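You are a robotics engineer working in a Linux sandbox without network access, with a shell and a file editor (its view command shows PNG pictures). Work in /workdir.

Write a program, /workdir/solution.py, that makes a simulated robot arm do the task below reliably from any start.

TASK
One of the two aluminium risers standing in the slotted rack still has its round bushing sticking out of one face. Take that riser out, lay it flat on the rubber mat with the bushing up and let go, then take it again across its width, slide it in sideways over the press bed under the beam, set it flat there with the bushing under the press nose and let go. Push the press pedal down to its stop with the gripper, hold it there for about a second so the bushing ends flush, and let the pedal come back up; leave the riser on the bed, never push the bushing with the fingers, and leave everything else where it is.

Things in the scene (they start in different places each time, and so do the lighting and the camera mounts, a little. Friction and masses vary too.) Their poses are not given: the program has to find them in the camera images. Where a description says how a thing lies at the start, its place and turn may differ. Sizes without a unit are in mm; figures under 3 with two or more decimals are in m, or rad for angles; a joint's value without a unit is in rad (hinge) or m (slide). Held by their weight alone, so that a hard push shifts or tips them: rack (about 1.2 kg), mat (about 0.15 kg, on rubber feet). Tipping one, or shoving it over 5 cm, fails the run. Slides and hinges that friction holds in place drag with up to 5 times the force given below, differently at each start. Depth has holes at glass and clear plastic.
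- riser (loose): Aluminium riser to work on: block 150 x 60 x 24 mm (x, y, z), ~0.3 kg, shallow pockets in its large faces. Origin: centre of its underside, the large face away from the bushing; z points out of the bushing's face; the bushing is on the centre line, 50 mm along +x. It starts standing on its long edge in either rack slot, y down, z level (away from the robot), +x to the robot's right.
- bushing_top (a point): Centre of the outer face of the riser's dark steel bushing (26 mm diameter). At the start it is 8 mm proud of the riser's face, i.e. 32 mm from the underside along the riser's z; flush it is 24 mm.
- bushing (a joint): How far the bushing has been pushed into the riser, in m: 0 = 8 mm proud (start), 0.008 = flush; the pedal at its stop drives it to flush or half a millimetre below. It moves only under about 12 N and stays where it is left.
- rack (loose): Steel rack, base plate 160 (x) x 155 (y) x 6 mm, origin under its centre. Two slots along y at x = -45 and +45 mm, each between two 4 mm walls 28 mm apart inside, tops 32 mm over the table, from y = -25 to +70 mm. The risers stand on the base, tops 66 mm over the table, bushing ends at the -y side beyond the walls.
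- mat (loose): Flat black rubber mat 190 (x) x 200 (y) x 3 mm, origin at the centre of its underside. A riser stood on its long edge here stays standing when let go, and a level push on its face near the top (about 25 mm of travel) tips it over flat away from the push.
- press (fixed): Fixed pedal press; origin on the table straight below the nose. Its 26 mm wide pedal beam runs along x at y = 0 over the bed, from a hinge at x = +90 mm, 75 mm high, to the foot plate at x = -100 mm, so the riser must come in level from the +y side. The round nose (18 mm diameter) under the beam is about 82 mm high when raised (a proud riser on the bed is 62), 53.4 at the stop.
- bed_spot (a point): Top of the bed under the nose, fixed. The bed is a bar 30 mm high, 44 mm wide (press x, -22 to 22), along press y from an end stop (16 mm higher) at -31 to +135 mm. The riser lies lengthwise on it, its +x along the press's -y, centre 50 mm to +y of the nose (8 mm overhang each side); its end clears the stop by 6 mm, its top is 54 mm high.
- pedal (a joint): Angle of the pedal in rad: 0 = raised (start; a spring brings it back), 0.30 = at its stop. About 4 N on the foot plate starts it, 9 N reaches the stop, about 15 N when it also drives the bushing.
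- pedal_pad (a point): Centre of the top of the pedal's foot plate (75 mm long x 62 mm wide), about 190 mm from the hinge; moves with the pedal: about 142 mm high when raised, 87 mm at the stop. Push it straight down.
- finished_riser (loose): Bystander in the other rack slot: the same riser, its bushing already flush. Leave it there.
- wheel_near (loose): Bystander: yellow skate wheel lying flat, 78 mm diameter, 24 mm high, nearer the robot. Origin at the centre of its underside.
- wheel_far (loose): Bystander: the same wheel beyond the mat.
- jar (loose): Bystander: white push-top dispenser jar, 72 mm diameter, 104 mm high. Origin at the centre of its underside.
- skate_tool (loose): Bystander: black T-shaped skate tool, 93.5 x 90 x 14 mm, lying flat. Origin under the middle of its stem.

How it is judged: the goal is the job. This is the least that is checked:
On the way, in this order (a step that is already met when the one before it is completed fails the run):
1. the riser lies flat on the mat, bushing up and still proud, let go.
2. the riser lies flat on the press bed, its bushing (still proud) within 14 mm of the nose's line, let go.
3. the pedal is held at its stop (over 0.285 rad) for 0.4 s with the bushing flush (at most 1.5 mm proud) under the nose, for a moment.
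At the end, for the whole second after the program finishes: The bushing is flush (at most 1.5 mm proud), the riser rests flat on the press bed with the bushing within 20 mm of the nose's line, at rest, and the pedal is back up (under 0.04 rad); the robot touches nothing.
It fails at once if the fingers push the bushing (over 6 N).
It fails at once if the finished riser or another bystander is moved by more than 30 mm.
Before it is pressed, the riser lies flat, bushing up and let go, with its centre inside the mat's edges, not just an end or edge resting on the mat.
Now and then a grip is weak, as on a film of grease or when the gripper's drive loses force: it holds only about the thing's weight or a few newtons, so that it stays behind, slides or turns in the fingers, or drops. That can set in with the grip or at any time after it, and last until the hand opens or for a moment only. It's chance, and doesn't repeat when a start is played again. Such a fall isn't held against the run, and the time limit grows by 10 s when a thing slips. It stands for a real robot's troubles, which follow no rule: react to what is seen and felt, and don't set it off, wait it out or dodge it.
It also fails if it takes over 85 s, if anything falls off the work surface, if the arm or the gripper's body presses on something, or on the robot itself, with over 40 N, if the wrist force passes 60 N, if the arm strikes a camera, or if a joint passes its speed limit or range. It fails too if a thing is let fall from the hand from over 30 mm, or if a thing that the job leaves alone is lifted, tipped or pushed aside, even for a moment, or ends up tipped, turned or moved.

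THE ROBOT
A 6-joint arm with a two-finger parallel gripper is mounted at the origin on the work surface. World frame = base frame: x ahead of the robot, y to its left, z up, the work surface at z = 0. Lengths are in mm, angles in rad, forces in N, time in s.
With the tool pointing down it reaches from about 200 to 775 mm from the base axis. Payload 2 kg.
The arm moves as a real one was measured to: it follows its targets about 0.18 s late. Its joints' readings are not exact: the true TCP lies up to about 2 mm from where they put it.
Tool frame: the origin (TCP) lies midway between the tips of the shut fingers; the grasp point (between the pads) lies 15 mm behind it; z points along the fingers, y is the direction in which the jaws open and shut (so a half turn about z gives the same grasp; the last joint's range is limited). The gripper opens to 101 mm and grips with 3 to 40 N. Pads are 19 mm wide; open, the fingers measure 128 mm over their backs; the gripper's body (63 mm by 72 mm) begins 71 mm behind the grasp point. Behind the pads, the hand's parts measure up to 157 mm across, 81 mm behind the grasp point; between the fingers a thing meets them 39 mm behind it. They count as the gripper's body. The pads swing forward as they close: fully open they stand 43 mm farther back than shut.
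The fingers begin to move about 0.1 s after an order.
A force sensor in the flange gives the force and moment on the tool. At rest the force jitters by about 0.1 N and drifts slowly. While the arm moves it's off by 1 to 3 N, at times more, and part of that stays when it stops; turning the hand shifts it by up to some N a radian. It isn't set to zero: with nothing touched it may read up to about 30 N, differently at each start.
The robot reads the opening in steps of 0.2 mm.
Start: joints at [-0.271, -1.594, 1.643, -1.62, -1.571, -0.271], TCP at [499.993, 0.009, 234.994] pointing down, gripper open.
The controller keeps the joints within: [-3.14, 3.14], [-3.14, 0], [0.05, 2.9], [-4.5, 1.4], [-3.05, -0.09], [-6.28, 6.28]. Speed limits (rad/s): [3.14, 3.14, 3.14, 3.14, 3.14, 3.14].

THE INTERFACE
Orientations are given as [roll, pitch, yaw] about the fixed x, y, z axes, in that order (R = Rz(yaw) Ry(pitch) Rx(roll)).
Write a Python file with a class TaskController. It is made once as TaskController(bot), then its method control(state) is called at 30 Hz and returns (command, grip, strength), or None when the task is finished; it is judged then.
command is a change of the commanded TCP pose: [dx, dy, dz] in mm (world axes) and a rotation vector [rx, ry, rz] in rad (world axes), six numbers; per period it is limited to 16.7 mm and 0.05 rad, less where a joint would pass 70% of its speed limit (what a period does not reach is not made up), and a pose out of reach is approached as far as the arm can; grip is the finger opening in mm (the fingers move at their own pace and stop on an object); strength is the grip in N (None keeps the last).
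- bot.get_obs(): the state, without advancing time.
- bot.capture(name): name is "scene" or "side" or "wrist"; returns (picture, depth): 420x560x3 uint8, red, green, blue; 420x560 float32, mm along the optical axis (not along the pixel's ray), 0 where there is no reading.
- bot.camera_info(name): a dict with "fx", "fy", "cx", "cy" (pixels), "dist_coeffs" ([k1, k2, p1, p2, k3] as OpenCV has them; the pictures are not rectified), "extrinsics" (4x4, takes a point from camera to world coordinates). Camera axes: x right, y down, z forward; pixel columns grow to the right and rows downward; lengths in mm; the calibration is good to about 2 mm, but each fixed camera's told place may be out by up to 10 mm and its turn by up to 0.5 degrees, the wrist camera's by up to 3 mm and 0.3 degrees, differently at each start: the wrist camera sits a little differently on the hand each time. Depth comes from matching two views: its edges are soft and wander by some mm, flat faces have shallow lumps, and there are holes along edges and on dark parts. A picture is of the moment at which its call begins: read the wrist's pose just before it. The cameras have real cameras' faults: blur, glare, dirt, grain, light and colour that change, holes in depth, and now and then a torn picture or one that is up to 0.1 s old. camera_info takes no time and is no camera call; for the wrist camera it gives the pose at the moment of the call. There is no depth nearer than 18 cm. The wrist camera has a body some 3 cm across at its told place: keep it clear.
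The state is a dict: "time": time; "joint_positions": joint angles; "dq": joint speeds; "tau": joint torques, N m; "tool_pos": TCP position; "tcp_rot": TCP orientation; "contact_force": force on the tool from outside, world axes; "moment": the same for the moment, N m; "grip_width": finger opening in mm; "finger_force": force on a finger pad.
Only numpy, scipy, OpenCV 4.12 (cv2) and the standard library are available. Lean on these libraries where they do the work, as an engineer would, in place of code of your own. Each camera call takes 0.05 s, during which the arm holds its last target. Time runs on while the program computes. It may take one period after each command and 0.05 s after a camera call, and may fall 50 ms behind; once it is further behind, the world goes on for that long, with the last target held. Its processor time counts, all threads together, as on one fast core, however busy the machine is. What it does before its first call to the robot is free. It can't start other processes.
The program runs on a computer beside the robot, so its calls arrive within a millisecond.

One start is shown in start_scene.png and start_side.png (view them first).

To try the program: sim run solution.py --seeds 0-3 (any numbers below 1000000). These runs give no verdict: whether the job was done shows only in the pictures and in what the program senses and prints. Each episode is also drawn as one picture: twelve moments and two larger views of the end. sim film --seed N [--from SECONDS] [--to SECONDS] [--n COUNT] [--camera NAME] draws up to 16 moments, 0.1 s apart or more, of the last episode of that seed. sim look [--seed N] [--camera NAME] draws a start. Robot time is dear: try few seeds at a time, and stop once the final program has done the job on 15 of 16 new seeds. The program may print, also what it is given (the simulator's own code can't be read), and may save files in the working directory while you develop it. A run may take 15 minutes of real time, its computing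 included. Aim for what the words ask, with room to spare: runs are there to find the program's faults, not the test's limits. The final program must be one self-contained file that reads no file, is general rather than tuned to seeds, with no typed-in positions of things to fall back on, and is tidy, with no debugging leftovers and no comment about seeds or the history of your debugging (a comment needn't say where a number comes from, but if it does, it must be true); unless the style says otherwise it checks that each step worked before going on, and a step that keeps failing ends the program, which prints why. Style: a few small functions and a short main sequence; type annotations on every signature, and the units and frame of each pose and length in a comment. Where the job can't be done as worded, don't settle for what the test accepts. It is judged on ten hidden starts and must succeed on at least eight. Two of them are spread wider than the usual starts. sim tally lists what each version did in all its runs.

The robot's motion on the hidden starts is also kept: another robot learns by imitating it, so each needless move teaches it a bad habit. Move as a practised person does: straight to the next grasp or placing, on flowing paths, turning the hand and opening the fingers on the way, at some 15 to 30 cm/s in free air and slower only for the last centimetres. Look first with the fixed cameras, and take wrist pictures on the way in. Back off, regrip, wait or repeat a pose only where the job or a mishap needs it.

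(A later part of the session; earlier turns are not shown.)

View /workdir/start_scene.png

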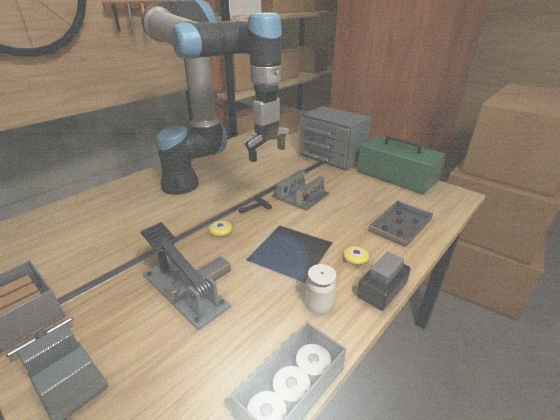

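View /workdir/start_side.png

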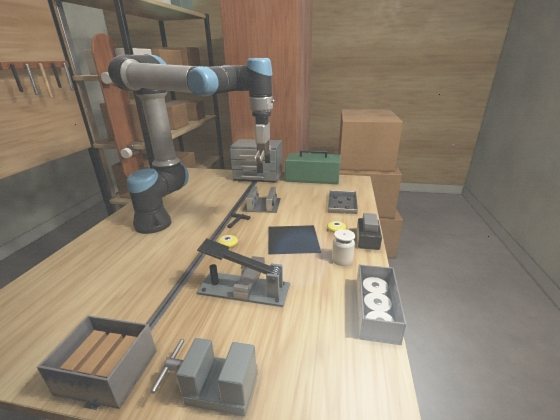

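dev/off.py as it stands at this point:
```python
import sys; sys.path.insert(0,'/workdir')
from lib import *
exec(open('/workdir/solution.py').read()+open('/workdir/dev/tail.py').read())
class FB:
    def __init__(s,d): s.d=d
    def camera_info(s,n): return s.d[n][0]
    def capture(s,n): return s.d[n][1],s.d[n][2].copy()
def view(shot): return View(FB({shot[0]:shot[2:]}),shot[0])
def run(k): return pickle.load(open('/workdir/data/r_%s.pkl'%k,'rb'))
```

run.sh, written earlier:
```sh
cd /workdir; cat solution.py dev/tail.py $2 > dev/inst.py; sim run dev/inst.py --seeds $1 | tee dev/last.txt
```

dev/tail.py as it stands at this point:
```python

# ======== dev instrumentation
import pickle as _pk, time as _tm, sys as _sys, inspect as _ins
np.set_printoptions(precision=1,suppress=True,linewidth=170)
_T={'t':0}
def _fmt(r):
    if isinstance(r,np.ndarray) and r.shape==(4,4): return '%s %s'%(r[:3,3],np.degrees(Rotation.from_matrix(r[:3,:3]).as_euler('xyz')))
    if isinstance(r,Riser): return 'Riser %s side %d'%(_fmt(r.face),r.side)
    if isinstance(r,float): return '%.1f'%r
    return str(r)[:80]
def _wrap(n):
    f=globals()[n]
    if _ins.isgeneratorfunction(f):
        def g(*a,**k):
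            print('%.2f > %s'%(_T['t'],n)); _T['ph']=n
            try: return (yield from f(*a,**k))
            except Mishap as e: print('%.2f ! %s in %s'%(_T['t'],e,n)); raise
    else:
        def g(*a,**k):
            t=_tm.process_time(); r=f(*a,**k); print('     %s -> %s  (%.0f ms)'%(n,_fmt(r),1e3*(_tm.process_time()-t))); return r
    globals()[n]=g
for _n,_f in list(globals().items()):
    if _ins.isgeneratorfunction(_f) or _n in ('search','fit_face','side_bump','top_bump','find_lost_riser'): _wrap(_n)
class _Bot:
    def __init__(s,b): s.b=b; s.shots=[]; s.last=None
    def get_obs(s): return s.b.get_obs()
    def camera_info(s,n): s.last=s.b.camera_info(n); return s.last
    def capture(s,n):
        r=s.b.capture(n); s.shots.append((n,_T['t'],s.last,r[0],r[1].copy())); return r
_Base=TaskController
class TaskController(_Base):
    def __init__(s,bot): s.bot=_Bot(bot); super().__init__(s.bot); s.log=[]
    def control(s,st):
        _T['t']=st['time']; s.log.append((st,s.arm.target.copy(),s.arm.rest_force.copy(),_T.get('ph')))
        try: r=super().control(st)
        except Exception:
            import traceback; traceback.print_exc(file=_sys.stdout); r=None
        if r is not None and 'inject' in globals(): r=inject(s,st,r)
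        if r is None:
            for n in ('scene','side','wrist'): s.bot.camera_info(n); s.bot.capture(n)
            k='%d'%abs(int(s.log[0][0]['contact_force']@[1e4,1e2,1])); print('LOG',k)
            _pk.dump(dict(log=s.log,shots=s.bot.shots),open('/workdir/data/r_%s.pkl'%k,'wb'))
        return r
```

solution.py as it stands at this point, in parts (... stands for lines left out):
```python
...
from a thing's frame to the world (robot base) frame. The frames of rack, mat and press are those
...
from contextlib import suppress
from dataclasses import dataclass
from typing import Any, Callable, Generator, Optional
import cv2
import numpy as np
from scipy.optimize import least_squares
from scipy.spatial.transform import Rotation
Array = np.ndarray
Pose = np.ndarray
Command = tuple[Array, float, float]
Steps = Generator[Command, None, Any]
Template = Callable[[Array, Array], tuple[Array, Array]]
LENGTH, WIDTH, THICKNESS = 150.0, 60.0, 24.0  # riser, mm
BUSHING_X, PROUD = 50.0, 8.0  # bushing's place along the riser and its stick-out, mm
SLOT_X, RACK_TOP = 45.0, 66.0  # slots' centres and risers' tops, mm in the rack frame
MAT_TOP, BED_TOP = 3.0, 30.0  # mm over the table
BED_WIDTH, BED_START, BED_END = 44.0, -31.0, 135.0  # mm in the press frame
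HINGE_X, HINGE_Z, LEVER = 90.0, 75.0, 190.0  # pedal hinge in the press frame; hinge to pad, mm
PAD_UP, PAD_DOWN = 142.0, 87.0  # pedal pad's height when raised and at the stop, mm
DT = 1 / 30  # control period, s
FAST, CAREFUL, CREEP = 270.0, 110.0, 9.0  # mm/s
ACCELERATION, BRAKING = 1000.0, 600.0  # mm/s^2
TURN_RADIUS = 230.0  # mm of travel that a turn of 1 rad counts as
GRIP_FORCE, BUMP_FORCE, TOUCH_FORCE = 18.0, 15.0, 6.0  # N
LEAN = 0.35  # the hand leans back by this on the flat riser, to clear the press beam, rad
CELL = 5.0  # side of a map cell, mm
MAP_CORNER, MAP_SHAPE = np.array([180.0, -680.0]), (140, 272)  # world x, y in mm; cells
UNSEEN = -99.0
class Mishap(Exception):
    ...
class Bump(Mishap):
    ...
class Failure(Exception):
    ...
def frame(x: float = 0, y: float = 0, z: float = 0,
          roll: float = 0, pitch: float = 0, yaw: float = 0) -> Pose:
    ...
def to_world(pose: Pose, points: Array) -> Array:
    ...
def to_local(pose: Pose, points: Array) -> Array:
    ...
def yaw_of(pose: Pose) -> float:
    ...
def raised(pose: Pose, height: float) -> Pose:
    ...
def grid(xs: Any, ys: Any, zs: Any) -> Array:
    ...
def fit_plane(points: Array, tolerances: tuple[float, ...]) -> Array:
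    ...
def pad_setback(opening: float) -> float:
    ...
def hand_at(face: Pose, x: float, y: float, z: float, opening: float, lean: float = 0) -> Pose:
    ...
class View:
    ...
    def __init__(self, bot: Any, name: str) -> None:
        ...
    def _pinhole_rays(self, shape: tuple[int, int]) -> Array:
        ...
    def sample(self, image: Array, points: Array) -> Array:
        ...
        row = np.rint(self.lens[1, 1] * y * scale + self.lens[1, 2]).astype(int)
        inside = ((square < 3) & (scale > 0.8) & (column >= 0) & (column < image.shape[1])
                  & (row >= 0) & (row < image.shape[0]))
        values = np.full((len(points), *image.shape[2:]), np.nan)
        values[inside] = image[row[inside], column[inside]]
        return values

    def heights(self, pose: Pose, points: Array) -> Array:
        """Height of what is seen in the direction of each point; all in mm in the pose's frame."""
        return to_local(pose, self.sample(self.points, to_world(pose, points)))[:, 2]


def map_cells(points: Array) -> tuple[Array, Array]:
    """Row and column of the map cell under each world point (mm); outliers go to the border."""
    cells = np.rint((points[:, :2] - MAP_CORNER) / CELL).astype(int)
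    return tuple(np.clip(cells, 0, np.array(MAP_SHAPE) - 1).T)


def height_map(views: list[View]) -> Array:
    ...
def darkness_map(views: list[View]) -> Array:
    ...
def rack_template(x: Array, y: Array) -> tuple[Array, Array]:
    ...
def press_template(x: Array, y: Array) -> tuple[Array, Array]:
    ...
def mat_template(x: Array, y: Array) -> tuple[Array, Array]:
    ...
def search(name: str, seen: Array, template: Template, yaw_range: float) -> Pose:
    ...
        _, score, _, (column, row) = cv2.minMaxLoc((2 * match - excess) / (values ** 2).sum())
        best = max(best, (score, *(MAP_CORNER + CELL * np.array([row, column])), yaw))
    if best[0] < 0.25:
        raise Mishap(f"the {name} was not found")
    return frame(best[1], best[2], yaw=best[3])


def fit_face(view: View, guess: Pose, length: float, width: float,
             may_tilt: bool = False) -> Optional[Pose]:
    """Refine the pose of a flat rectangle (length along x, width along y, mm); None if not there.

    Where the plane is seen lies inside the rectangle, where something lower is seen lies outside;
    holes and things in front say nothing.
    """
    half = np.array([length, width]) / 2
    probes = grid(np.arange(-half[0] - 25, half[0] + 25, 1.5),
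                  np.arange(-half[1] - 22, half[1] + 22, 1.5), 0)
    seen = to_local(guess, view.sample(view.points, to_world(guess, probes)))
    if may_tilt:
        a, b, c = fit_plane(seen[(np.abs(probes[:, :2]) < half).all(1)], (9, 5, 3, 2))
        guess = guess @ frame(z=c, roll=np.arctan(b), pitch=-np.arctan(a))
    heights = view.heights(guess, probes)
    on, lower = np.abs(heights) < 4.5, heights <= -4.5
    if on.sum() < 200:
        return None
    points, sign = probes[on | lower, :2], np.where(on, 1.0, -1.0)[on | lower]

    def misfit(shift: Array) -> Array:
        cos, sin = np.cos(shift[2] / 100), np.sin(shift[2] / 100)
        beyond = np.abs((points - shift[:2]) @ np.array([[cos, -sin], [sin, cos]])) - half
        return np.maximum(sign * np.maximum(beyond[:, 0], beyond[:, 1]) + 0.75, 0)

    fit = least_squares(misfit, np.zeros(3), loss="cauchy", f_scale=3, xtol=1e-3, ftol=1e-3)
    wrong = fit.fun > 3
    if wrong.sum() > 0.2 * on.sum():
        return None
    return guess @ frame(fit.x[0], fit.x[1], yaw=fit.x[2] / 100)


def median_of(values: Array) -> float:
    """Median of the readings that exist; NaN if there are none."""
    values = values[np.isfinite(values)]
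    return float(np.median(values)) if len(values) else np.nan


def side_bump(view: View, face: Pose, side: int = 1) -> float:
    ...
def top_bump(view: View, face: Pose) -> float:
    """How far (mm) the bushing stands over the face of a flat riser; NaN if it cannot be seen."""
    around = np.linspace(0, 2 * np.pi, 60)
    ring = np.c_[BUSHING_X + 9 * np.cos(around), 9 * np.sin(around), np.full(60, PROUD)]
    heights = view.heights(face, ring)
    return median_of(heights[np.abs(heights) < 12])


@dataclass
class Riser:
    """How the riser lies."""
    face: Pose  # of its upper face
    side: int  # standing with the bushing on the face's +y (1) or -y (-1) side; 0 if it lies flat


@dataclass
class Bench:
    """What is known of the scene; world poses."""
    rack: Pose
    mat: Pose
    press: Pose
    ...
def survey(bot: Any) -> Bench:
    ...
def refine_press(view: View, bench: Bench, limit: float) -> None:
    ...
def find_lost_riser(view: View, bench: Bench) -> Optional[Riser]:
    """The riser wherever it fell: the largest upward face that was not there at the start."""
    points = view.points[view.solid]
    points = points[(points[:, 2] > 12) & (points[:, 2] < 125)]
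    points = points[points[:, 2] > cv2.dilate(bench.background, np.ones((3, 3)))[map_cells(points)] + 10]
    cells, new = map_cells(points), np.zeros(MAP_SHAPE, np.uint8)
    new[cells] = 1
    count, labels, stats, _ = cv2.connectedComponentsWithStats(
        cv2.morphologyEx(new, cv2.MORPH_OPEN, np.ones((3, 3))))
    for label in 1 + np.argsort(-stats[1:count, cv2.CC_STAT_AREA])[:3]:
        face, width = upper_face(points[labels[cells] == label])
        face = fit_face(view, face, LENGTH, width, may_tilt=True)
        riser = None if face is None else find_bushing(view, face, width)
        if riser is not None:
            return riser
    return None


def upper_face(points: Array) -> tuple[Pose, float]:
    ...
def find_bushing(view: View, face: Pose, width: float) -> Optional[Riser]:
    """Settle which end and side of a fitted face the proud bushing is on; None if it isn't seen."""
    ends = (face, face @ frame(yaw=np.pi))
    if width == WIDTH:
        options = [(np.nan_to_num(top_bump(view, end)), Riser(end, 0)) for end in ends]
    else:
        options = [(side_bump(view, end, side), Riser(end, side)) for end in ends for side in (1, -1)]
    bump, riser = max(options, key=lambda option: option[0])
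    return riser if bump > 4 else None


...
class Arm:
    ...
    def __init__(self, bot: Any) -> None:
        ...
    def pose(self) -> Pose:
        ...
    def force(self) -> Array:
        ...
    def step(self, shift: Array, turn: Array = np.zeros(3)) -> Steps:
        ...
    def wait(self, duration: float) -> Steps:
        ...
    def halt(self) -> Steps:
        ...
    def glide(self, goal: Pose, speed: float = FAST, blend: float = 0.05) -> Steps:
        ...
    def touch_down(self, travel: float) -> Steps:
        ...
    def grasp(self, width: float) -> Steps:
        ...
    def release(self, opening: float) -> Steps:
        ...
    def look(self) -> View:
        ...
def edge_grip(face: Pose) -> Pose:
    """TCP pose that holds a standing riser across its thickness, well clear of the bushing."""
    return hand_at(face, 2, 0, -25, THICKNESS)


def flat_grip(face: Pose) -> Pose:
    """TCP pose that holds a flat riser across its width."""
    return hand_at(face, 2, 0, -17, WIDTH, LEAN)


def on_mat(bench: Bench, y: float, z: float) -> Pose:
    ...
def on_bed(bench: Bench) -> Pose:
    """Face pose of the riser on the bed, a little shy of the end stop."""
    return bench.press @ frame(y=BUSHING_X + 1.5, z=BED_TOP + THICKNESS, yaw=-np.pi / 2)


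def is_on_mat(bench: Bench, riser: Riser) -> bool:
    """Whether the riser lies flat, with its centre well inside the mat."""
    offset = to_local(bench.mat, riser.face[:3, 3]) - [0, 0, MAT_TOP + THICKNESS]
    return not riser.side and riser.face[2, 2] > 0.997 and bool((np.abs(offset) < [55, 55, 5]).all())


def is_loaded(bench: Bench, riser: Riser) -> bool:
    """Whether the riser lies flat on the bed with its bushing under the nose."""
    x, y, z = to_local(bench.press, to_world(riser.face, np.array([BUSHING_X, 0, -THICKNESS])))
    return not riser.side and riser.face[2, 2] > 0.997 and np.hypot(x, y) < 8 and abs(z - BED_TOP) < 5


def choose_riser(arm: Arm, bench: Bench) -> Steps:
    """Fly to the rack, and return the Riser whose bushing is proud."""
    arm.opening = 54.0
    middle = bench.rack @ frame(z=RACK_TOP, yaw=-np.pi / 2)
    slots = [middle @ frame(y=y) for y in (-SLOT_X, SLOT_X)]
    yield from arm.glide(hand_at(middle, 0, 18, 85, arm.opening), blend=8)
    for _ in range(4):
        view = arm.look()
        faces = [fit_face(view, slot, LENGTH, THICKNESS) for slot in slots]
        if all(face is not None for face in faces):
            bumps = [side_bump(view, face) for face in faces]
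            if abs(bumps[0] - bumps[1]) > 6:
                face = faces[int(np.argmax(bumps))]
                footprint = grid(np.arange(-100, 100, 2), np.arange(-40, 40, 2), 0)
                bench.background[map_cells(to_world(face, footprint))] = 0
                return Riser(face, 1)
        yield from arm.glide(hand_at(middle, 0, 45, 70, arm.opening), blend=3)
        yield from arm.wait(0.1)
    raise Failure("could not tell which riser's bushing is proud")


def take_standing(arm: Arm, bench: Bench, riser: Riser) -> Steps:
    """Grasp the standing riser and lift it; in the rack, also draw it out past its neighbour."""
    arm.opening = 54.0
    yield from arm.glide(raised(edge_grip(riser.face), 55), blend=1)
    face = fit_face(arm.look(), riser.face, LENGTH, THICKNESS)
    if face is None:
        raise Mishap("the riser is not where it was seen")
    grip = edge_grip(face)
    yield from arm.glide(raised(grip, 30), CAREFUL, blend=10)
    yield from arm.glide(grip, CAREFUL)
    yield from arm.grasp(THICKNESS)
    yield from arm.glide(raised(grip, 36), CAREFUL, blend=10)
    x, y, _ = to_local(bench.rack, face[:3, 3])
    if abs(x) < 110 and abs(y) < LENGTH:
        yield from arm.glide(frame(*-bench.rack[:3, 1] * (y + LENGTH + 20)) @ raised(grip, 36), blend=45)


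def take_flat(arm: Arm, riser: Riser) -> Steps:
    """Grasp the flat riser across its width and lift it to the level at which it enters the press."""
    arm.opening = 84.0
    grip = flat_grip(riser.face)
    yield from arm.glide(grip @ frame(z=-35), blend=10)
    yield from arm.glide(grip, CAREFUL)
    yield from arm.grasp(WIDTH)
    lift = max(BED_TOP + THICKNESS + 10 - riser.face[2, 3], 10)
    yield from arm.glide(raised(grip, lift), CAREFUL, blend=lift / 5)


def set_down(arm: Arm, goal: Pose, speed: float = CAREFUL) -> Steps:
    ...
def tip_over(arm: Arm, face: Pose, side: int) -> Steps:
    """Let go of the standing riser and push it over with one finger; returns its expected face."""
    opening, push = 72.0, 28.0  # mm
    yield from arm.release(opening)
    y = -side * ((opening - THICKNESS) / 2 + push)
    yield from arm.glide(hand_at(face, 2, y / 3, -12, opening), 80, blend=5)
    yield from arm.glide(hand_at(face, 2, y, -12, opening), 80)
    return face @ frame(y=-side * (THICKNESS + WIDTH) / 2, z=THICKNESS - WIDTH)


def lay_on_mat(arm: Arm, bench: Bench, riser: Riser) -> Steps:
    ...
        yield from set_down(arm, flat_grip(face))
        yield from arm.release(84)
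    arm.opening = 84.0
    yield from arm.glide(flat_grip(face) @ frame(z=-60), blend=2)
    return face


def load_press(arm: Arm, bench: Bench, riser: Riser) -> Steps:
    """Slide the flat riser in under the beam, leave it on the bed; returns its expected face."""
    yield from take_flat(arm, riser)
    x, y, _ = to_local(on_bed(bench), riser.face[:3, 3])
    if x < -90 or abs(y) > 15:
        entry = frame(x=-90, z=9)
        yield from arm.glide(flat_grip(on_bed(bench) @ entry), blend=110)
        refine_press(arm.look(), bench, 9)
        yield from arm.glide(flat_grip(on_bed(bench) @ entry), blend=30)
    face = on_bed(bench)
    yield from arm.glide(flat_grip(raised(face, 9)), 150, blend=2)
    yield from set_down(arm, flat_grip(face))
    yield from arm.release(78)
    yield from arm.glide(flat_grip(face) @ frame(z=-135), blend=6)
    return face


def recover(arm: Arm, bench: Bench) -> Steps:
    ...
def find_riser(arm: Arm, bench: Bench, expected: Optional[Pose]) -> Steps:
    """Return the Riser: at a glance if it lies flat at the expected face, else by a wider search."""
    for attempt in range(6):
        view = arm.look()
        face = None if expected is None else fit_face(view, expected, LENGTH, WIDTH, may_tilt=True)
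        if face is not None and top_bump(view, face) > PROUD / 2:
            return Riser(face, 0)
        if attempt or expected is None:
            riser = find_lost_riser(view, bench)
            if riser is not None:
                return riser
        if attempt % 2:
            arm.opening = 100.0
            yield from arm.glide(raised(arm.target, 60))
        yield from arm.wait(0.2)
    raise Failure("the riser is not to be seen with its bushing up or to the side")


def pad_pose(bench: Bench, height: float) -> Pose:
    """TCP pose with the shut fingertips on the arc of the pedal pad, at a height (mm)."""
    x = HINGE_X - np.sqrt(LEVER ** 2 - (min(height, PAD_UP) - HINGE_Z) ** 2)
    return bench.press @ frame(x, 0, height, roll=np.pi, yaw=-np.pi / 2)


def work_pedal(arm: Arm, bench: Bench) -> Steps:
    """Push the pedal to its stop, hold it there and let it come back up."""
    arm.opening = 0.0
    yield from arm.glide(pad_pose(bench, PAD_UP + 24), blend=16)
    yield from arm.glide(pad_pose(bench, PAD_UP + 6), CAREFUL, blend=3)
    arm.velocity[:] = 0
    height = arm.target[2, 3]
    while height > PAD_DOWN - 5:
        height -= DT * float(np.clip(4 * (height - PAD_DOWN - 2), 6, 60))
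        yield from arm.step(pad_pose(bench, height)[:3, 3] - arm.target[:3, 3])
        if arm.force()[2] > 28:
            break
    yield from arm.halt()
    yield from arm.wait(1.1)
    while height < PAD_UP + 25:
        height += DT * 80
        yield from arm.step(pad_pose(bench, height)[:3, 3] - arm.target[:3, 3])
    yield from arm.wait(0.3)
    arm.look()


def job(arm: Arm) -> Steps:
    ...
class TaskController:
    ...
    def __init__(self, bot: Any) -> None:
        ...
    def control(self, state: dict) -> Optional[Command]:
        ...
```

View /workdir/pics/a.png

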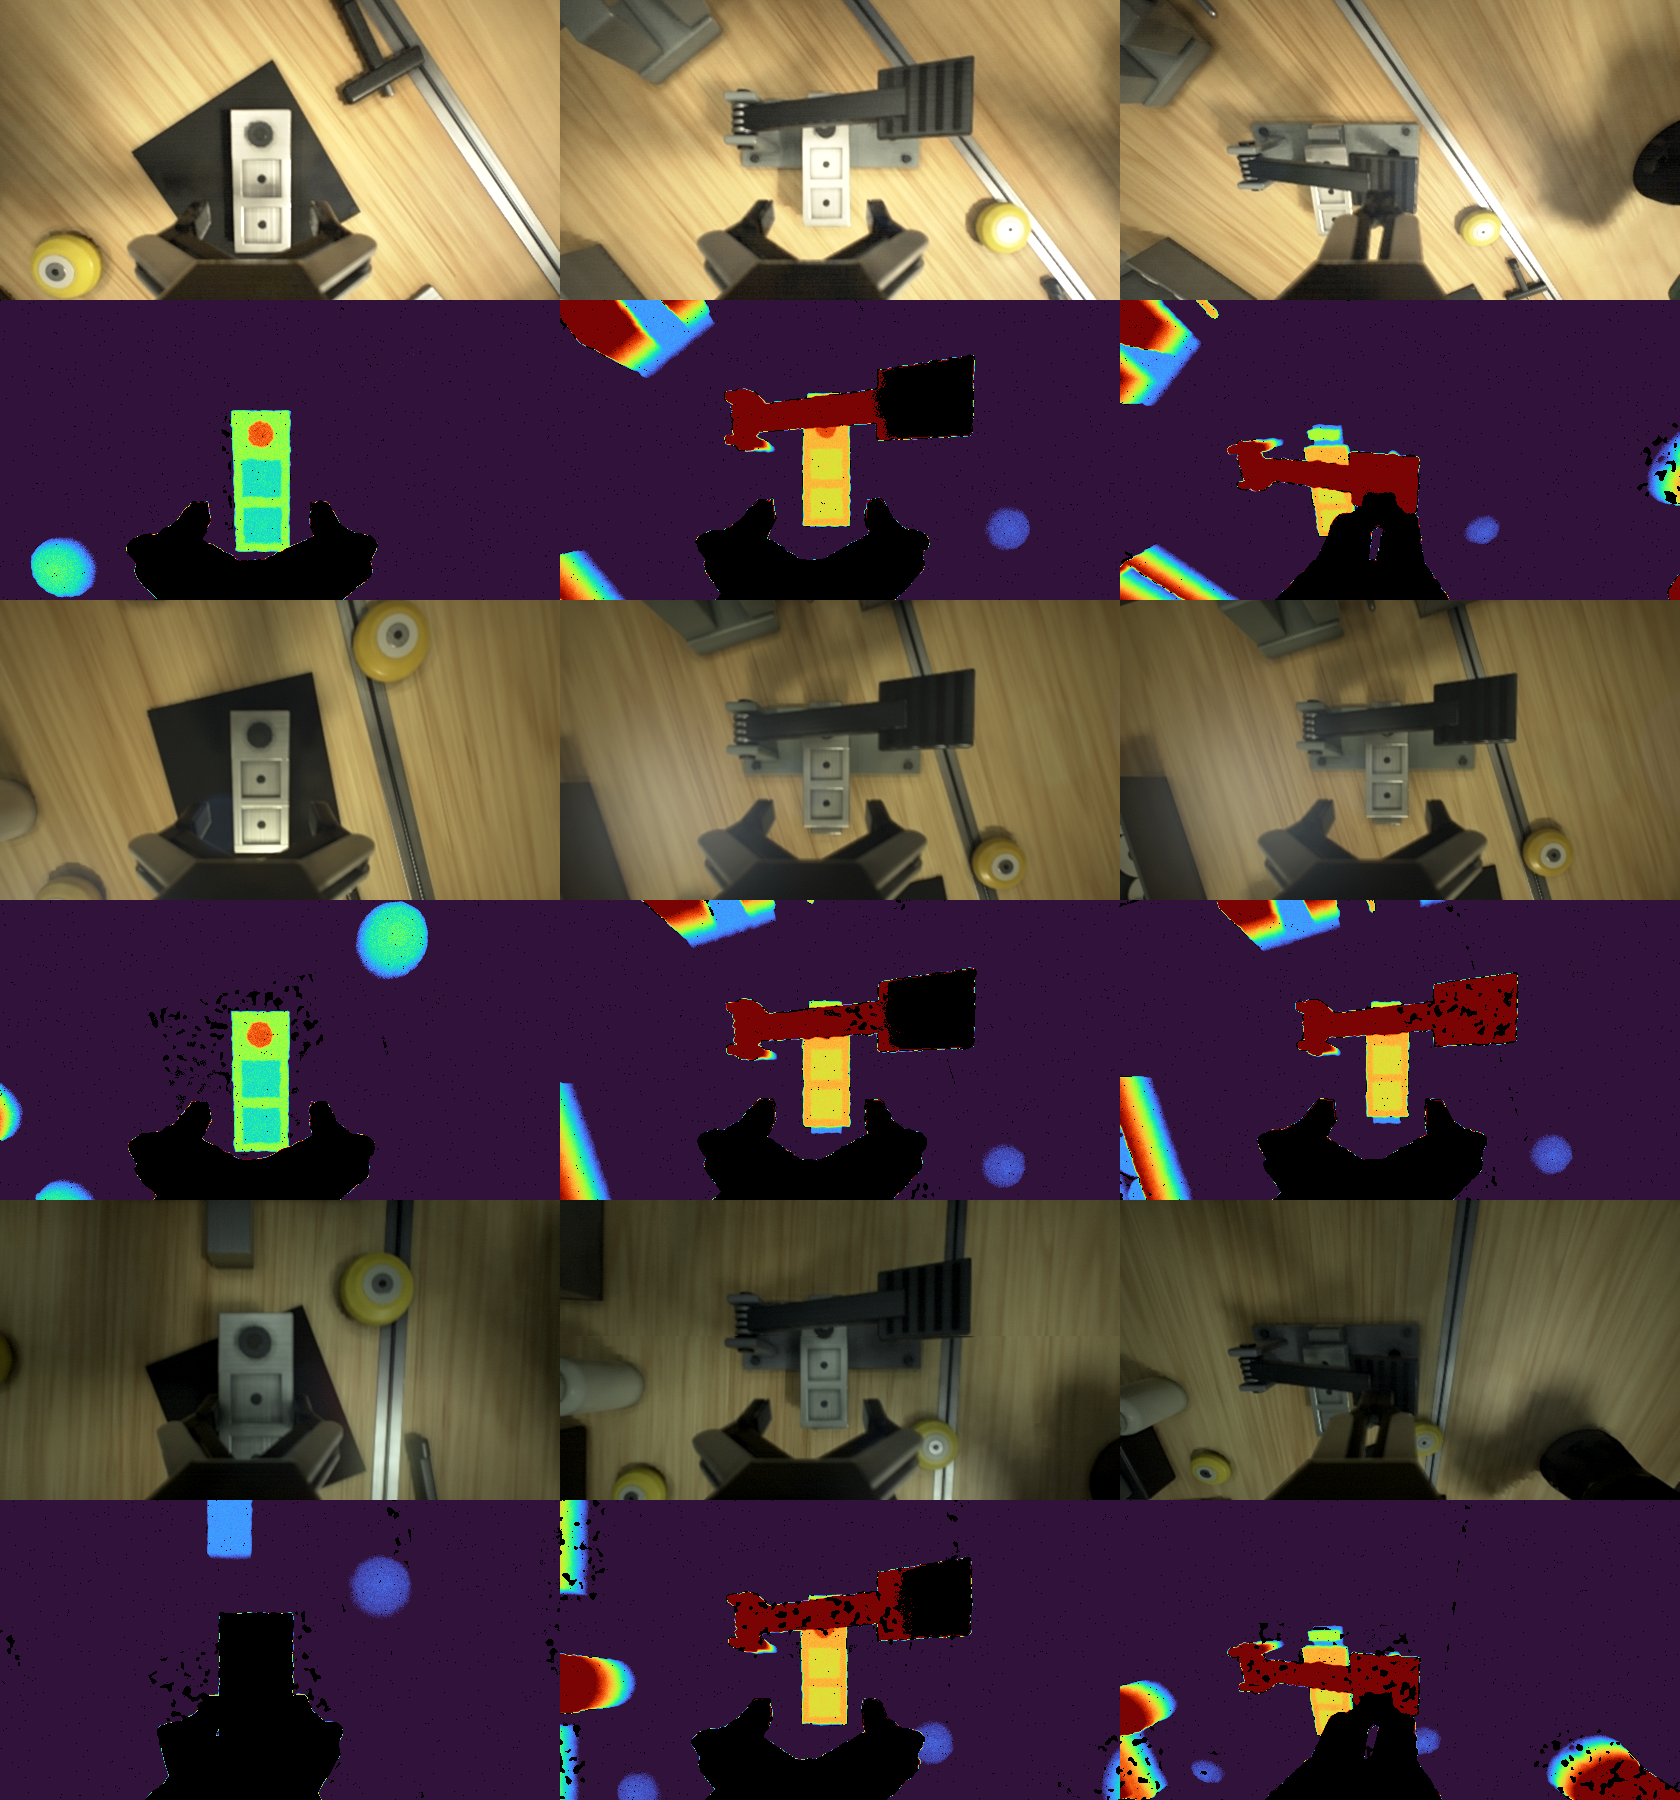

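```bash
cd /workdir; cat > dev/ed2.py <<'E'
s=open('solution.py').read()
def rep(a,b):
    global s
    assert s.count(a)==1,a
    s=s.replace(a,b)
def block(a,b,new):
    global s
    i=s.index(a); j=s.index(b,i); s=s[:i]+new+s[j:]
block('def fit_face','def median_of','''def fit_face(view: View, guess: Pose, length: float, width: float) -> Optional[Pose]:
    """Slide and turn a rectangle (mm, along x and y) in its plane to fit; None if it is not there.

    Where the plane is seen lies inside the rectangle, where something lower is seen lies outside;
    holes and things in front say nothing.
    """
    half = np.array([length, width]) / 2
    probes = grid(np.arange(-half[0] - 25, half[0] + 25, 1.5),
                  np.arange(-half[1] - 22, half[1] + 22, 1.5), 0)
    seen = view.surface(guess, probes)
    on, lower = np.abs(seen[:, 2]) < 6, seen[:, 2] <= -6
    if on.sum() < 200:
        return None
    # The thing's own top and flanks count where they are, deeper ones where their ray passed.
    points = np.where(seen[:, 2:] > -15, seen, probes)[on | lower, :2]
    sign = np.where(on, 1.0, -1.0)[on | lower]

    def misfit(shift: Array) -> Array:
        cos, sin = np.cos(shift[2] / 100), np.sin(shift[2] / 100)
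        beyond = np.abs((points - shift[:2]) @ np.array([[cos, -sin], [sin, cos]])) - half
        return np.maximum(sign * np.maximum(beyond[:, 0], beyond[:, 1]) + 0.75, 0)

    fit = least_squares(misfit, np.zeros(3), loss="cauchy", f_scale=3, xtol=1e-3, ftol=1e-3)
    if (fit.fun > 3).sum() > 0.15 * on.sum():
        return None
    return guess @ frame(fit.x[0], fit.x[1], yaw=fit.x[2] / 100)


def fit_riser(view: View, guess: Pose, width: float) -> Optional[Pose]:
    """Full pose of the riser's upper face, width (mm) across; the tilt is that of its long rims."""
    face = fit_face(view, guess, LENGTH, width)
    if face is None:
        return None
    rim = width / 2 - np.array([3.0, 4.0, 5.0])
    a, b, c = fit_plane(view.surface(face, grid(np.arange(-70, 71), np.r_[rim, -rim], 0)), (9, 4, 2))
    return face @ frame(z=c, roll=np.arctan(b), pitch=-np.arctan(a))


''')
block('    def heights(self','def map_cells','''    def surface(self, pose: Pose, points: Array) -> Array:
        """What is seen in the direction of each point, else NaN; all in mm in the pose's frame."""
        return to_local(pose, self.sample(self.points, to_world(pose, points)))


''')
block('def median_of','@dataclass','''def median_of(values: Array, share: float = 0.15) -> float:
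    """Median of the readings that exist; NaN if less than a share of them does."""
    known = values[np.isfinite(values)]
    return float(np.median(known)) if len(known) > share * len(values) else np.nan


def side_bump(view: View, face: Pose, side: int = 1) -> float:
    """How much higher (mm) the strip beside a standing riser is at the bushing than next to it."""
    ys = side * (THICKNESS / 2 + np.arange(4, 8))
    ridge, beside = (view.surface(face, grid(BUSHING_X + np.array(xs), ys, -19))[:, 2]
                     for xs in (np.arange(-7, 8), [-21, -20, -19, 19, 20, 21, 22]))
    bump = median_of(np.maximum(ridge, -50)) - median_of(np.maximum(beside, -50))
    return float(np.nan_to_num(bump))


def top_bump(view: View, face: Pose) -> float:
    """How far (mm) the bushing stands over a flat riser's face; where hidden it is taken as proud."""
    around = np.linspace(0, 2 * np.pi, 60)
    ring = np.c_[BUSHING_X + 9 * np.cos(around), 9 * np.sin(around), np.full(60, PROUD)]
    heights = view.surface(face, ring)[:, 2]
    bump = median_of(np.where(heights < PROUD + 4, heights, np.nan), 0.45)
    return float(np.nan_to_num(bump, nan=0.6 * PROUD))


''')
rep('fit_face(view, face, LENGTH, width, may_tilt=True)','fit_riser(view, face, width)')
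rep('fit_face(view, expected, LENGTH, WIDTH, may_tilt=True)','fit_riser(view, expected, WIDTH)')
rep('np.nan_to_num(top_bump(view, end))','top_bump(view, end)')
rep('''    yield from arm.glide(raised(edge_grip(riser.face), 55), blend=1)
''','''    yield from arm.glide(raised(edge_grip(riser.face), 75), blend=12)
    yield from arm.glide(raised(edge_grip(riser.face), 40), CAREFUL, blend=10)
''')
rep("raised(grip, 30), CAREFUL, blend=10","raised(grip, 22), CAREFUL, blend=10")
rep("hand_at(face, 2, 0, -25, THICKNESS)","hand_at(face, 5, 0, -25, THICKNESS)")
rep("hand_at(face, 2, 0, -17, WIDTH, LEAN)","hand_at(face, 7, 0, -17.5, WIDTH, LEAN)")
rep("face, 2, y / 3","face, 5, y / 3"); rep("face, 2, y, -12","face, 5, y, -12")
rep("THICKNESS + 10 - riser","THICKNESS + 15 - riser")
rep("frame(x=-90, z=9)","frame(x=-90, z=14)")
rep("        refine_press(arm.look(), bench, 9)\n","""        view = arm.look()
        refine_press(view, bench, 9)
        check_hold(view, arm.pose() @ np.linalg.inv(flat_grip(np.eye(4))))
""")
rep('def load_press','''def check_hold(view: View, face: Pose) -> None:
    """Make sure that the front of the flat riser in the hand is not hanging below its face pose."""
    heights = view.surface(face, grid(np.arange(45, 68, 2), [-24, -21, -18, 18, 21, 24], 0))[:, 2]
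    if np.mean(heights < -11) > 0.5:
        raise Mishap("the riser sagged in the fingers")


def load_press''')
block('def work_pedal','def job','''def push_pedal(arm: Arm, bench: Bench) -> Steps:
    """Follow the pad down until the force climbs at the stop; returns whether the bushing was felt."""
    height, trace = arm.target[2, 3], []
    while True:
        height -= DT * float(np.clip(5 * (height - PAD_DOWN - 1), 6, 70))
        yield from arm.step(pad_pose(bench, height)[:3, 3] - arm.target[:3, 3])
        trace.append((arm.state["tool_pos"][2] - PAD_DOWN, arm.force()[2]))
        gaps, forces = np.array(trace).T  # mm over the stop, N
        spring, driving = (median_of(forces[(gaps > low) & (gaps < high)], 0)
                           for low, high in ((22, 38), (5, 12)))
        at_stop = gaps[-1] < 4 and forces[-1] > driving + 5
        if at_stop or forces[-1] > 45 or gaps[-1] < -7:
            break
    yield from arm.step(np.array([0, 0, 0.55 * (arm.state["tool_pos"][2] - height)]))
    return at_stop and driving > spring + 3


def work_pedal(arm: Arm, bench: Bench) -> Steps:
    """Push the pedal to its stop, hold it there for a second and let it come back up."""
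    arm.opening = 0.0
    yield from arm.glide(pad_pose(bench, PAD_UP + 24), blend=16)
    yield from arm.glide(pad_pose(bench, PAD_UP + 5), CAREFUL, blend=4)
    pressed = yield from push_pedal(arm, bench)
    yield from arm.wait(1.1)
    yield from arm.glide(pad_pose(bench, PAD_UP - 18), CAREFUL, blend=10)
    yield from arm.glide(pad_pose(bench, PAD_UP + 25), CAREFUL)
    yield from arm.wait(0.2)
    if not pressed:
        raise Failure("the pedal did not drive the bushing down to the stop")
    pad = grid(pad_pose(bench, PAD_UP)[0, 3] * 0 - 88 + np.arange(-8, 9), np.arange(-28, -12), PAD_UP)
    if median_of(arm.look().surface(bench.press, pad)[:, 2]) < PAD_UP - 8:
        raise Failure("the pedal did not come back up")


''')
rep("pad_pose(bench, PAD_UP)[0, 3] * 0 - 88 + np.arange(-8, 9)","np.arange(-96, -80)")
rep("riser.face[2, 2] > 0.997 and bool((np.abs(offset) < [55, 55, 5]).all())","riser.is_level() and bool((np.abs(offset) < [55, 55, 4]).all())")
rep("riser.face[2, 2] > 0.997 and np.hypot","riser.is_level() and np.hypot")
s=s.replace("not riser.side and riser.is_level()","riser.lies_flat()")
rep('''0 if it lies flat
''','''0 if bushing up

    def lies_flat(self) -> bool:
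        """Whether it lies level, to 3 degrees, with the bushing up."""
        return self.side == 0 and bool(self.face[2, 2] > np.cos(np.radians(3)))
''')
open('solution.py','w').write(s)
E
python3 dev/ed2.py; sed -i "s/'search','fit_face',/'search','fit_riser','fit_face',/" dev/tail.py
cat > dev/t2.py <<'E'
from off import *
for k in ('60743','14002','4903','52954'):
    print(k); S=run(k)['shots']
    b=survey(FB({s[0]:s[2:] for s in S[:3]})); p0=b.press.copy()
    for s in S[3:]:
        if s[0]=='wrist' and 8<s[1]<13 :
            v=view(s); b.press=p0; refine_press(v,b,20); print('  t',s[1],to_local(p0,b.press[:3,3]))
E
python3 dev/t2.py | grep -v search; sim tally
```

```text
60743
     fit_face -> [ 490.  -333.4   30. ] [ 0.   0.  52.2]  (7 ms)
     fit_face -> None  (0 ms)
  t 8.05 [0. 0. 0.]
     fit_face -> [ 492.5 -329.9   30. ] [ 0.   0.  52.5]  (4 ms)
  t 10.6333 [0.  4.3 0. ]
14002
     fit_face -> [ 484.1 -147.9   30. ] [ 0.   0.  93.3]  (7 ms)
     fit_face -> [ 487.9 -146.9   30. ] [ 0.   0.  92.6]  (4 ms)
  t 9.3583 [3.2 0.8 0. ]
     fit_face -> None  (1 ms)
  t 12.3083 [0. 0. 0.]
4903
     fit_face -> [ 480.7 -361.8   30. ] [ 0.   0.  73.1]  (6 ms)
     fit_face -> None  (0 ms)
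  t 8.4083 [0. 0. 0.]
     fit_face -> [ 482.4 -356.3   30. ] [ 0.   0.  73.1]  (5 ms)
  t 10.425 [0.  5.7 0. ]
52954
     fit_face -> [ 481.2 -272.5   30. ] [ 0.   0.  86.7]  (6 ms)
     fit_face -> [ 480.5 -271.5   30. ] [ 0.   0.  86.3]  (3 ms)
  t 9.9 [-1.   0.9  0. ]
     fit_face -> [ 481.2 -271.    30. ] [ 0.   0.  86.9]  (3 ms)
  t 11.7833 [0.2 1.5 0. ]
version 1, dev/grab.py: 12 runs, on seeds 0-11; peak wrist force 0 N, highest fall 0 mm, largest shift of a thing to be left alone 0 mm
version 2, dev/ex1.py: 6 runs, on seeds 0-5; peak wrist force 1 N, highest fall 0 mm, largest shift of a thing to be left alone 0 mm
version 3, dev/ex2.py: 1 runs, on seeds 1; peak wrist force 31 N, highest fall 0 mm, largest shift of a thing to be left alone 0 mm
version 4, dev/inst.py: 2 runs, on seeds 0-1; peak wrist force 20 N, highest fall 7 mm, largest shift of a thing to be left alone 0 mm
version 5, dev/inst.py: 4 runs, on seeds 0-3; peak wrist force 36 N, highest fall 8 mm, largest shift of a thing to be left alone 1 mm
The program as it stands hasn't run.
```

```bash
cd /workdir; sed -i 's/BUSHING_X + 1.5, z=BED/BUSHING_X + 1, z=BED/' solution.py; bash dev/run.sh 4-11 | grep -v -e search -e '> job' -e drawn -e printed; sim tally | tail -2
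```

```text
seed 4: ran (19.05 s, 0.28 s of it while the program computed)
  peaks (forces smoothed over 0.04 s; joint_speed as a share of its limit): {'wrist_N': 24.67, 'joint_speed': 0.42}
         fit_face -> [ 588.2 -210.6   30. ] [ 0.   0.  61.6]  (8 ms)
    0.00 > choose_riser
         fit_face -> [407.8 395.7  66. ] [  0.    0.  -70.3]  (4 ms)
         fit_face -> [493.2 424.2  66. ] [  0.    0.  -70.3]  (4 ms)
         side_bump -> 30.5  (0 ms)
         side_bump -> 2.9  (0 ms)
    2.20 > lay_on_mat
    2.20 > take_standing
         fit_face -> [408.  396.1  66. ] [  0.    0.  -69.9]  (3 ms)
    6.07 > set_down
    6.83 > tip_over
    8.30 > find_riser
         fit_face -> [627.2  62.1  27. ] [   0.     0.  -118.5]  (4 ms)
         fit_riser -> [627.2  62.1  27.3] [  -0.     0.  -118.5]  (4 ms)
         top_bump -> 7.8  (0 ms)
    8.30 > load_press
    8.30 > take_flat
         fit_face -> [ 588.  -210.5   30. ] [ 0.   0.  61.6]  (4 ms)
    11.40 > set_down
    12.67 > find_riser
         fit_face -> [ 585.2 -212.5   54. ] [   0.     0.  -118.5]  (4 ms)
         fit_riser -> [ 585.2 -212.5   53.9] [  -0.1    0.1 -118.5]  (4 ms)
         top_bump -> 4.8  (0 ms)
    12.67 > work_pedal
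    13.55 > push_pedal
    LOG 134490
seed 5: ran (19.67 s, 0.27 s of it while the program computed)
  peaks (forces smoothed over 0.04 s; joint_speed as a share of its limit): {'wrist_N': 24.58, 'joint_speed': 0.48}
         fit_face -> [ 531.2 -174.6   30. ] [ 0.   0.  94.8]  (8 ms)
    0.00 > choose_riser
         fit_face -> [440.1 327.4  66. ] [   0.     0.  -116.8]  (4 ms)
         fit_face -> [516.3 279.2  66. ] [   0.     0.  -116.3]  (4 ms)
         side_bump -> 18.1  (0 ms)
         side_bump -> 0.0  (4 ms)
    2.38 > lay_on_mat
    2.38 > take_standing
         fit_face -> [439.8 327.5  66. ] [   0.     0.  -115.8]  (0 ms)
    6.62 > set_down
    7.38 > tip_over
    8.85 > find_riser
         fit_face -> [630.  -11.3  27. ] [  0.    0.  -85.5]  (4 ms)
         fit_riser -> [630.  -11.3  27.3] [  0.1  -0.  -85.5]  (4 ms)
         top_bump -> 7.8  (0 ms)
    8.85 > load_press
    8.85 > take_flat
         fit_face -> [ 528.1 -174.7   30. ] [ 0.   0.  94.8]  (8 ms)
    11.65 > set_down
    13.12 > find_riser
         fit_face -> [ 526.2 -175.9   54. ] [  0.    0.  -85.2]  (5 ms)
         fit_riser -> [ 526.2 -175.9   53.9] [ -0.   -0.1 -85.2]  (5 ms)
         top_bump -> 4.8  (0 ms)
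    13.12 > work_pedal
    14.00 > push_pedal
    LOG 21937
seed 6: ran (19.11 s, 0.28 s of it while the program computed)
  peaks (forces smoothed over 0.04 s; joint_speed as a share of its limit): {'wrist_N': 22.15, 'joint_speed': 0.51}
         fit_face -> [ 562.2 -296.9   30. ] [ 0.   0.  86.8]  (4 ms)
    0.00 > choose_riser
         fit_face -> [438.6 380.1  66. ] [  0.    0.  -91.1]  (4 ms)
         fit_face -> [527.3 378.8  66. ] [  0.    0.  -89.8]  (4 ms)
         side_bump -> -0.6  (0 ms)
         side_bump -> 30.9  (0 ms)
    2.06 > lay_on_mat
    2.06 > take_standing
         fit_face -> [527.6 378.7  66. ] [  0.    0.  -89.6]  (0 ms)
    5.33 > set_down
    6.12 > tip_over
    7.59 > find_riser
         fit_face -> [430.   61.4  27. ] [  0.    0.  -93.1]  (4 ms)
         fit_riser -> [430.   61.4  27.2] [  0.    0.  -93.1]  (8 ms)
         top_bump -> 7.8  (0 ms)
    7.59 > load_press
    7.59 > take_flat
         fit_face -> [ 561.1 -293.7   30. ] [ 0.   0.  87.1]  (4 ms)
    11.06 > set_down
    12.59 > find_riser
         fit_face -> [ 558.8 -295.6   54. ] [  0.    0.  -92.9]  (4 ms)
         fit_riser -> [ 558.8 -295.6   53.7] [ -0.1  -0.1 -92.9]  (4 ms)
         top_bump -> 4.8  (0 ms)
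    12.59 > work_pedal
    13.47 > push_pedal
    LOG 54007
seed 7: ran (18.34 s, 0.28 s of it while the program computed)
  peaks (forces smoothed over 0.04 s; joint_speed as a share of its limit): {'wrist_N': 26.14, 'joint_speed': 0.49}
         fit_face -> [ 549.6 -277.5   30. ] [ 0.  0. 60.]  (8 ms)
    0.00 > choose_riser
         fit_face -> [469.2 215.9  66. ] [  0.   0. -76.]  (4 ms)
         fit_face -> [557.4 235.8  66. ] [  0.    0.  -75.8]  (4 ms)
         side_bump -> 0.0  (0 ms)
         side_bump -> 33.7  (0 ms)
    1.79 > lay_on_mat
    1.79 > take_standing
         fit_face -> [557.7 235.3  66. ] [  0.   0. -76.]  (4 ms)
    5.09 > set_down
    5.89 > tip_over
    7.36 > find_riser
         fit_face -> [508.   -8.8  27. ] [   0.     0.  -119.8]  (8 ms)
         fit_riser -> [508.   -8.8  27.4] [   0.1   -0.  -119.8]  (9 ms)
         top_bump -> 7.7  (0 ms)
    7.36 > load_press
    7.36 > take_flat
         fit_face -> [ 551.8 -275.4   30. ] [ 0.   0.  59.5]  (4 ms)
    10.46 > set_down
    11.96 > find_riser
         fit_face -> [ 550.9 -275.6   54. ] [   0.     0.  -120.9]  (4 ms)
         fit_riser -> [ 550.9 -275.6   54. ] [   0.1   -0.  -120.9]  (4 ms)
         top_bump -> 4.8  (0 ms)
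    11.96 > work_pedal
    12.84 > push_pedal
    LOG 30333
seed 8: ran (18.43 s, 0.27 s of it while the program computed)
  peaks (forces smoothed over 0.04 s; joint_speed as a share of its limit): {'wrist_N': 25.58, 'joint_speed': 0.47}
         fit_face -> [ 544.2 -202.6   30. ] [  0.    0.  109.3]  (6 ms)
    0.00 > choose_riser
         fit_face -> [482.2 256.4  66. ] [   0.     0.  -100.7]  (4 ms)
         fit_face -> [569.7 236.4  66. ] [   0.     0.  -100.2]  (4 ms)
         side_bump -> -3.1  (0 ms)
         side_bump -> 30.4  (4 ms)
    2.12 > lay_on_mat
    2.12 > take_standing
         fit_face -> [570.2 236.3  66. ] [   0.     0.  -100.3]  (4 ms)
    5.22 > set_down
    6.02 > tip_over
    7.48 > find_riser
         fit_face -> [567.5   0.7  27. ] [  0.    0.  -70.3]  (4 ms)
         fit_riser -> [567.5   0.7  27.2] [  0.1  -0.1 -70.3]  (4 ms)
         top_bump -> 7.7  (0 ms)
    7.48 > load_press
    7.48 > take_flat
         fit_face -> [ 545.2 -201.    30. ] [  0.    0.  109.2]  (4 ms)
    10.32 > set_down
    11.85 > find_riser
         fit_face -> [ 544.9 -203.4   54. ] [  0.    0.  -71.1]  (4 ms)
         fit_riser -> [ 544.9 -203.4   54.1] [  0.1  -0.  -71.1]  (8 ms)
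         top_bump -> 4.8  (0 ms)
    11.85 > work_pedal
    12.73 > push_pedal
    LOG 3348
seed 9: ran (18.38 s, 0.25 s of it while the program computed)
  peaks (forces smoothed over 0.04 s; joint_speed as a share of its limit): {'wrist_N': 24.74, 'joint_speed': 0.49}
         fit_face -> [ 506.1 -221.    30. ] [  0.    0.  108.2]  (4 ms)
    0.00 > choose_riser
         fit_face -> [542.3 302.1  66. ] [  0.    0.  -96.1]  (8 ms)
         fit_face -> [632. 285.  66.] [  0.    0.  -97.1]  (4 ms)
         side_bump -> -2.6  (0 ms)
         side_bump -> 31.0  (0 ms)
    2.03 > lay_on_mat
    2.03 > take_standing
         fit_face -> [631.6 285.5  66. ] [  0.    0.  -96.7]  (4 ms)
    5.03 > set_down
    5.80 > tip_over
    7.27 > find_riser
         fit_face -> [565.3  40.3  27. ] [  0.    0.  -71.6]  (8 ms)
         fit_riser -> [565.3  40.3  27.2] [  0.1  -0.1 -71.6]  (8 ms)
         top_bump -> 7.9  (0 ms)
    7.27 > load_press
    7.27 > take_flat
         fit_face -> [ 503.3 -219.    30. ] [  0.    0.  108.1]  (4 ms)
    10.33 > set_down
    11.83 > find_riser
         fit_face -> [ 501.  -220.4   54. ] [  0.    0.  -72.9]  (8 ms)
         fit_riser -> [ 501.  -220.4   54.1] [  0.1   0.  -72.9]  (8 ms)
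         top_bump -> 4.8  (0 ms)
    11.83 > work_pedal
    12.72 > push_pedal
    LOG 57310
seed 10: ran (18.33 s, 0.27 s of it while the program computed)
  peaks (forces smoothed over 0.04 s; joint_speed as a share of its limit): {'wrist_N': 25.44, 'joint_speed': 0.52}
         fit_face -> [ 617.1 -278.3   30. ] [ 0.   0.  67.4]  (4 ms)
    0.00 > choose_riser
         fit_face -> [456.9 265.2  66. ] [  0.    0.  -77.1]  (4 ms)
         fit_face -> [544.5 281.   66. ] [  0.    0.  -75.9]  (7 ms)
         side_bump -> 0.0  (0 ms)
         side_bump -> 29.0  (0 ms)
    1.78 > lay_on_mat
    1.78 > take_standing
         fit_face -> [545.5 279.7  66. ] [  0.    0.  -76.1]  (4 ms)
    5.05 > set_down
    5.85 > tip_over
    7.32 > find_riser
         fit_face -> [543.9 -29.8  27. ] [   0.     0.  -112.3]  (4 ms)
         fit_riser -> [543.9 -29.8  27.1] [   0.1    0.1 -112.3]  (4 ms)
         top_bump -> 7.9  (0 ms)
    7.32 > load_press
    7.32 > take_flat
         fit_face -> [ 621.3 -279.2   30. ] [ 0.   0.  67.5]  (8 ms)
    10.38 > set_down
    11.92 > find_riser
         fit_face -> [ 620.9 -281.1   54. ] [   0.     0.  -112.6]  (4 ms)
         fit_riser -> [ 620.9 -281.1   53.5] [   0.3   -0.  -112.6]  (4 ms)
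         top_bump -> 4.8  (0 ms)
    11.92 > work_pedal
    12.80 > push_pedal
    LOG 41171
seed 11: ran (19.94 s, 0.28 s of it while the program computed)
  peaks (forces smoothed over 0.04 s; joint_speed as a share of its limit): {'wrist_N': 23.52, 'joint_speed': 0.51}
         fit_face -> [ 510.2 -320.6   30. ] [ 0.   0.  52.1]  (8 ms)
    0.00 > choose_riser
         fit_face -> [538.8 410.   66. ] [   0.     0.  -110.6]  (4 ms)
         fit_face -> [623.  378.6  66. ] [   0.     0.  -110.4]  (8 ms)
         side_bump -> 23.0  (0 ms)
         side_bump -> 0.0  (0 ms)
    2.29 > lay_on_mat
    2.29 > take_standing
         fit_face -> [539.4 409.7  66. ] [   0.     0.  -110.1]  (4 ms)
    6.33 > set_down
    7.12 > tip_over
    8.59 > find_riser
         fit_face -> [428. -40.  27.] [   0.     0.  -128.3]  (8 ms)
         fit_riser -> [428.  -40.   27.3] [  -0.1    0.  -128.3]  (8 ms)
         top_bump -> 7.6  (0 ms)
    8.59 > load_press
    8.59 > take_flat
         fit_face -> [ 511.6 -314.7   30. ] [ 0.   0.  52.3]  (7 ms)
    11.82 > set_down
    13.36 > find_riser
         fit_face -> [ 508.1 -314.8   54. ] [   0.     0.  -127.6]  (8 ms)
         fit_riser -> [ 508.1 -314.8   53.7] [  -0.1    0.1 -127.6]  (8 ms)
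         top_bump -> 4.8  (0 ms)
    13.36 > work_pedal
    14.24 > push_pedal
    LOG 86397
8 run
version 6, dev/inst.py: 8 runs, on seeds 4-11; peak wrist force 26 N, highest fall 8 mm, largest shift of a thing to be left alone 1 mm
The program as it stands hasn't run.
```

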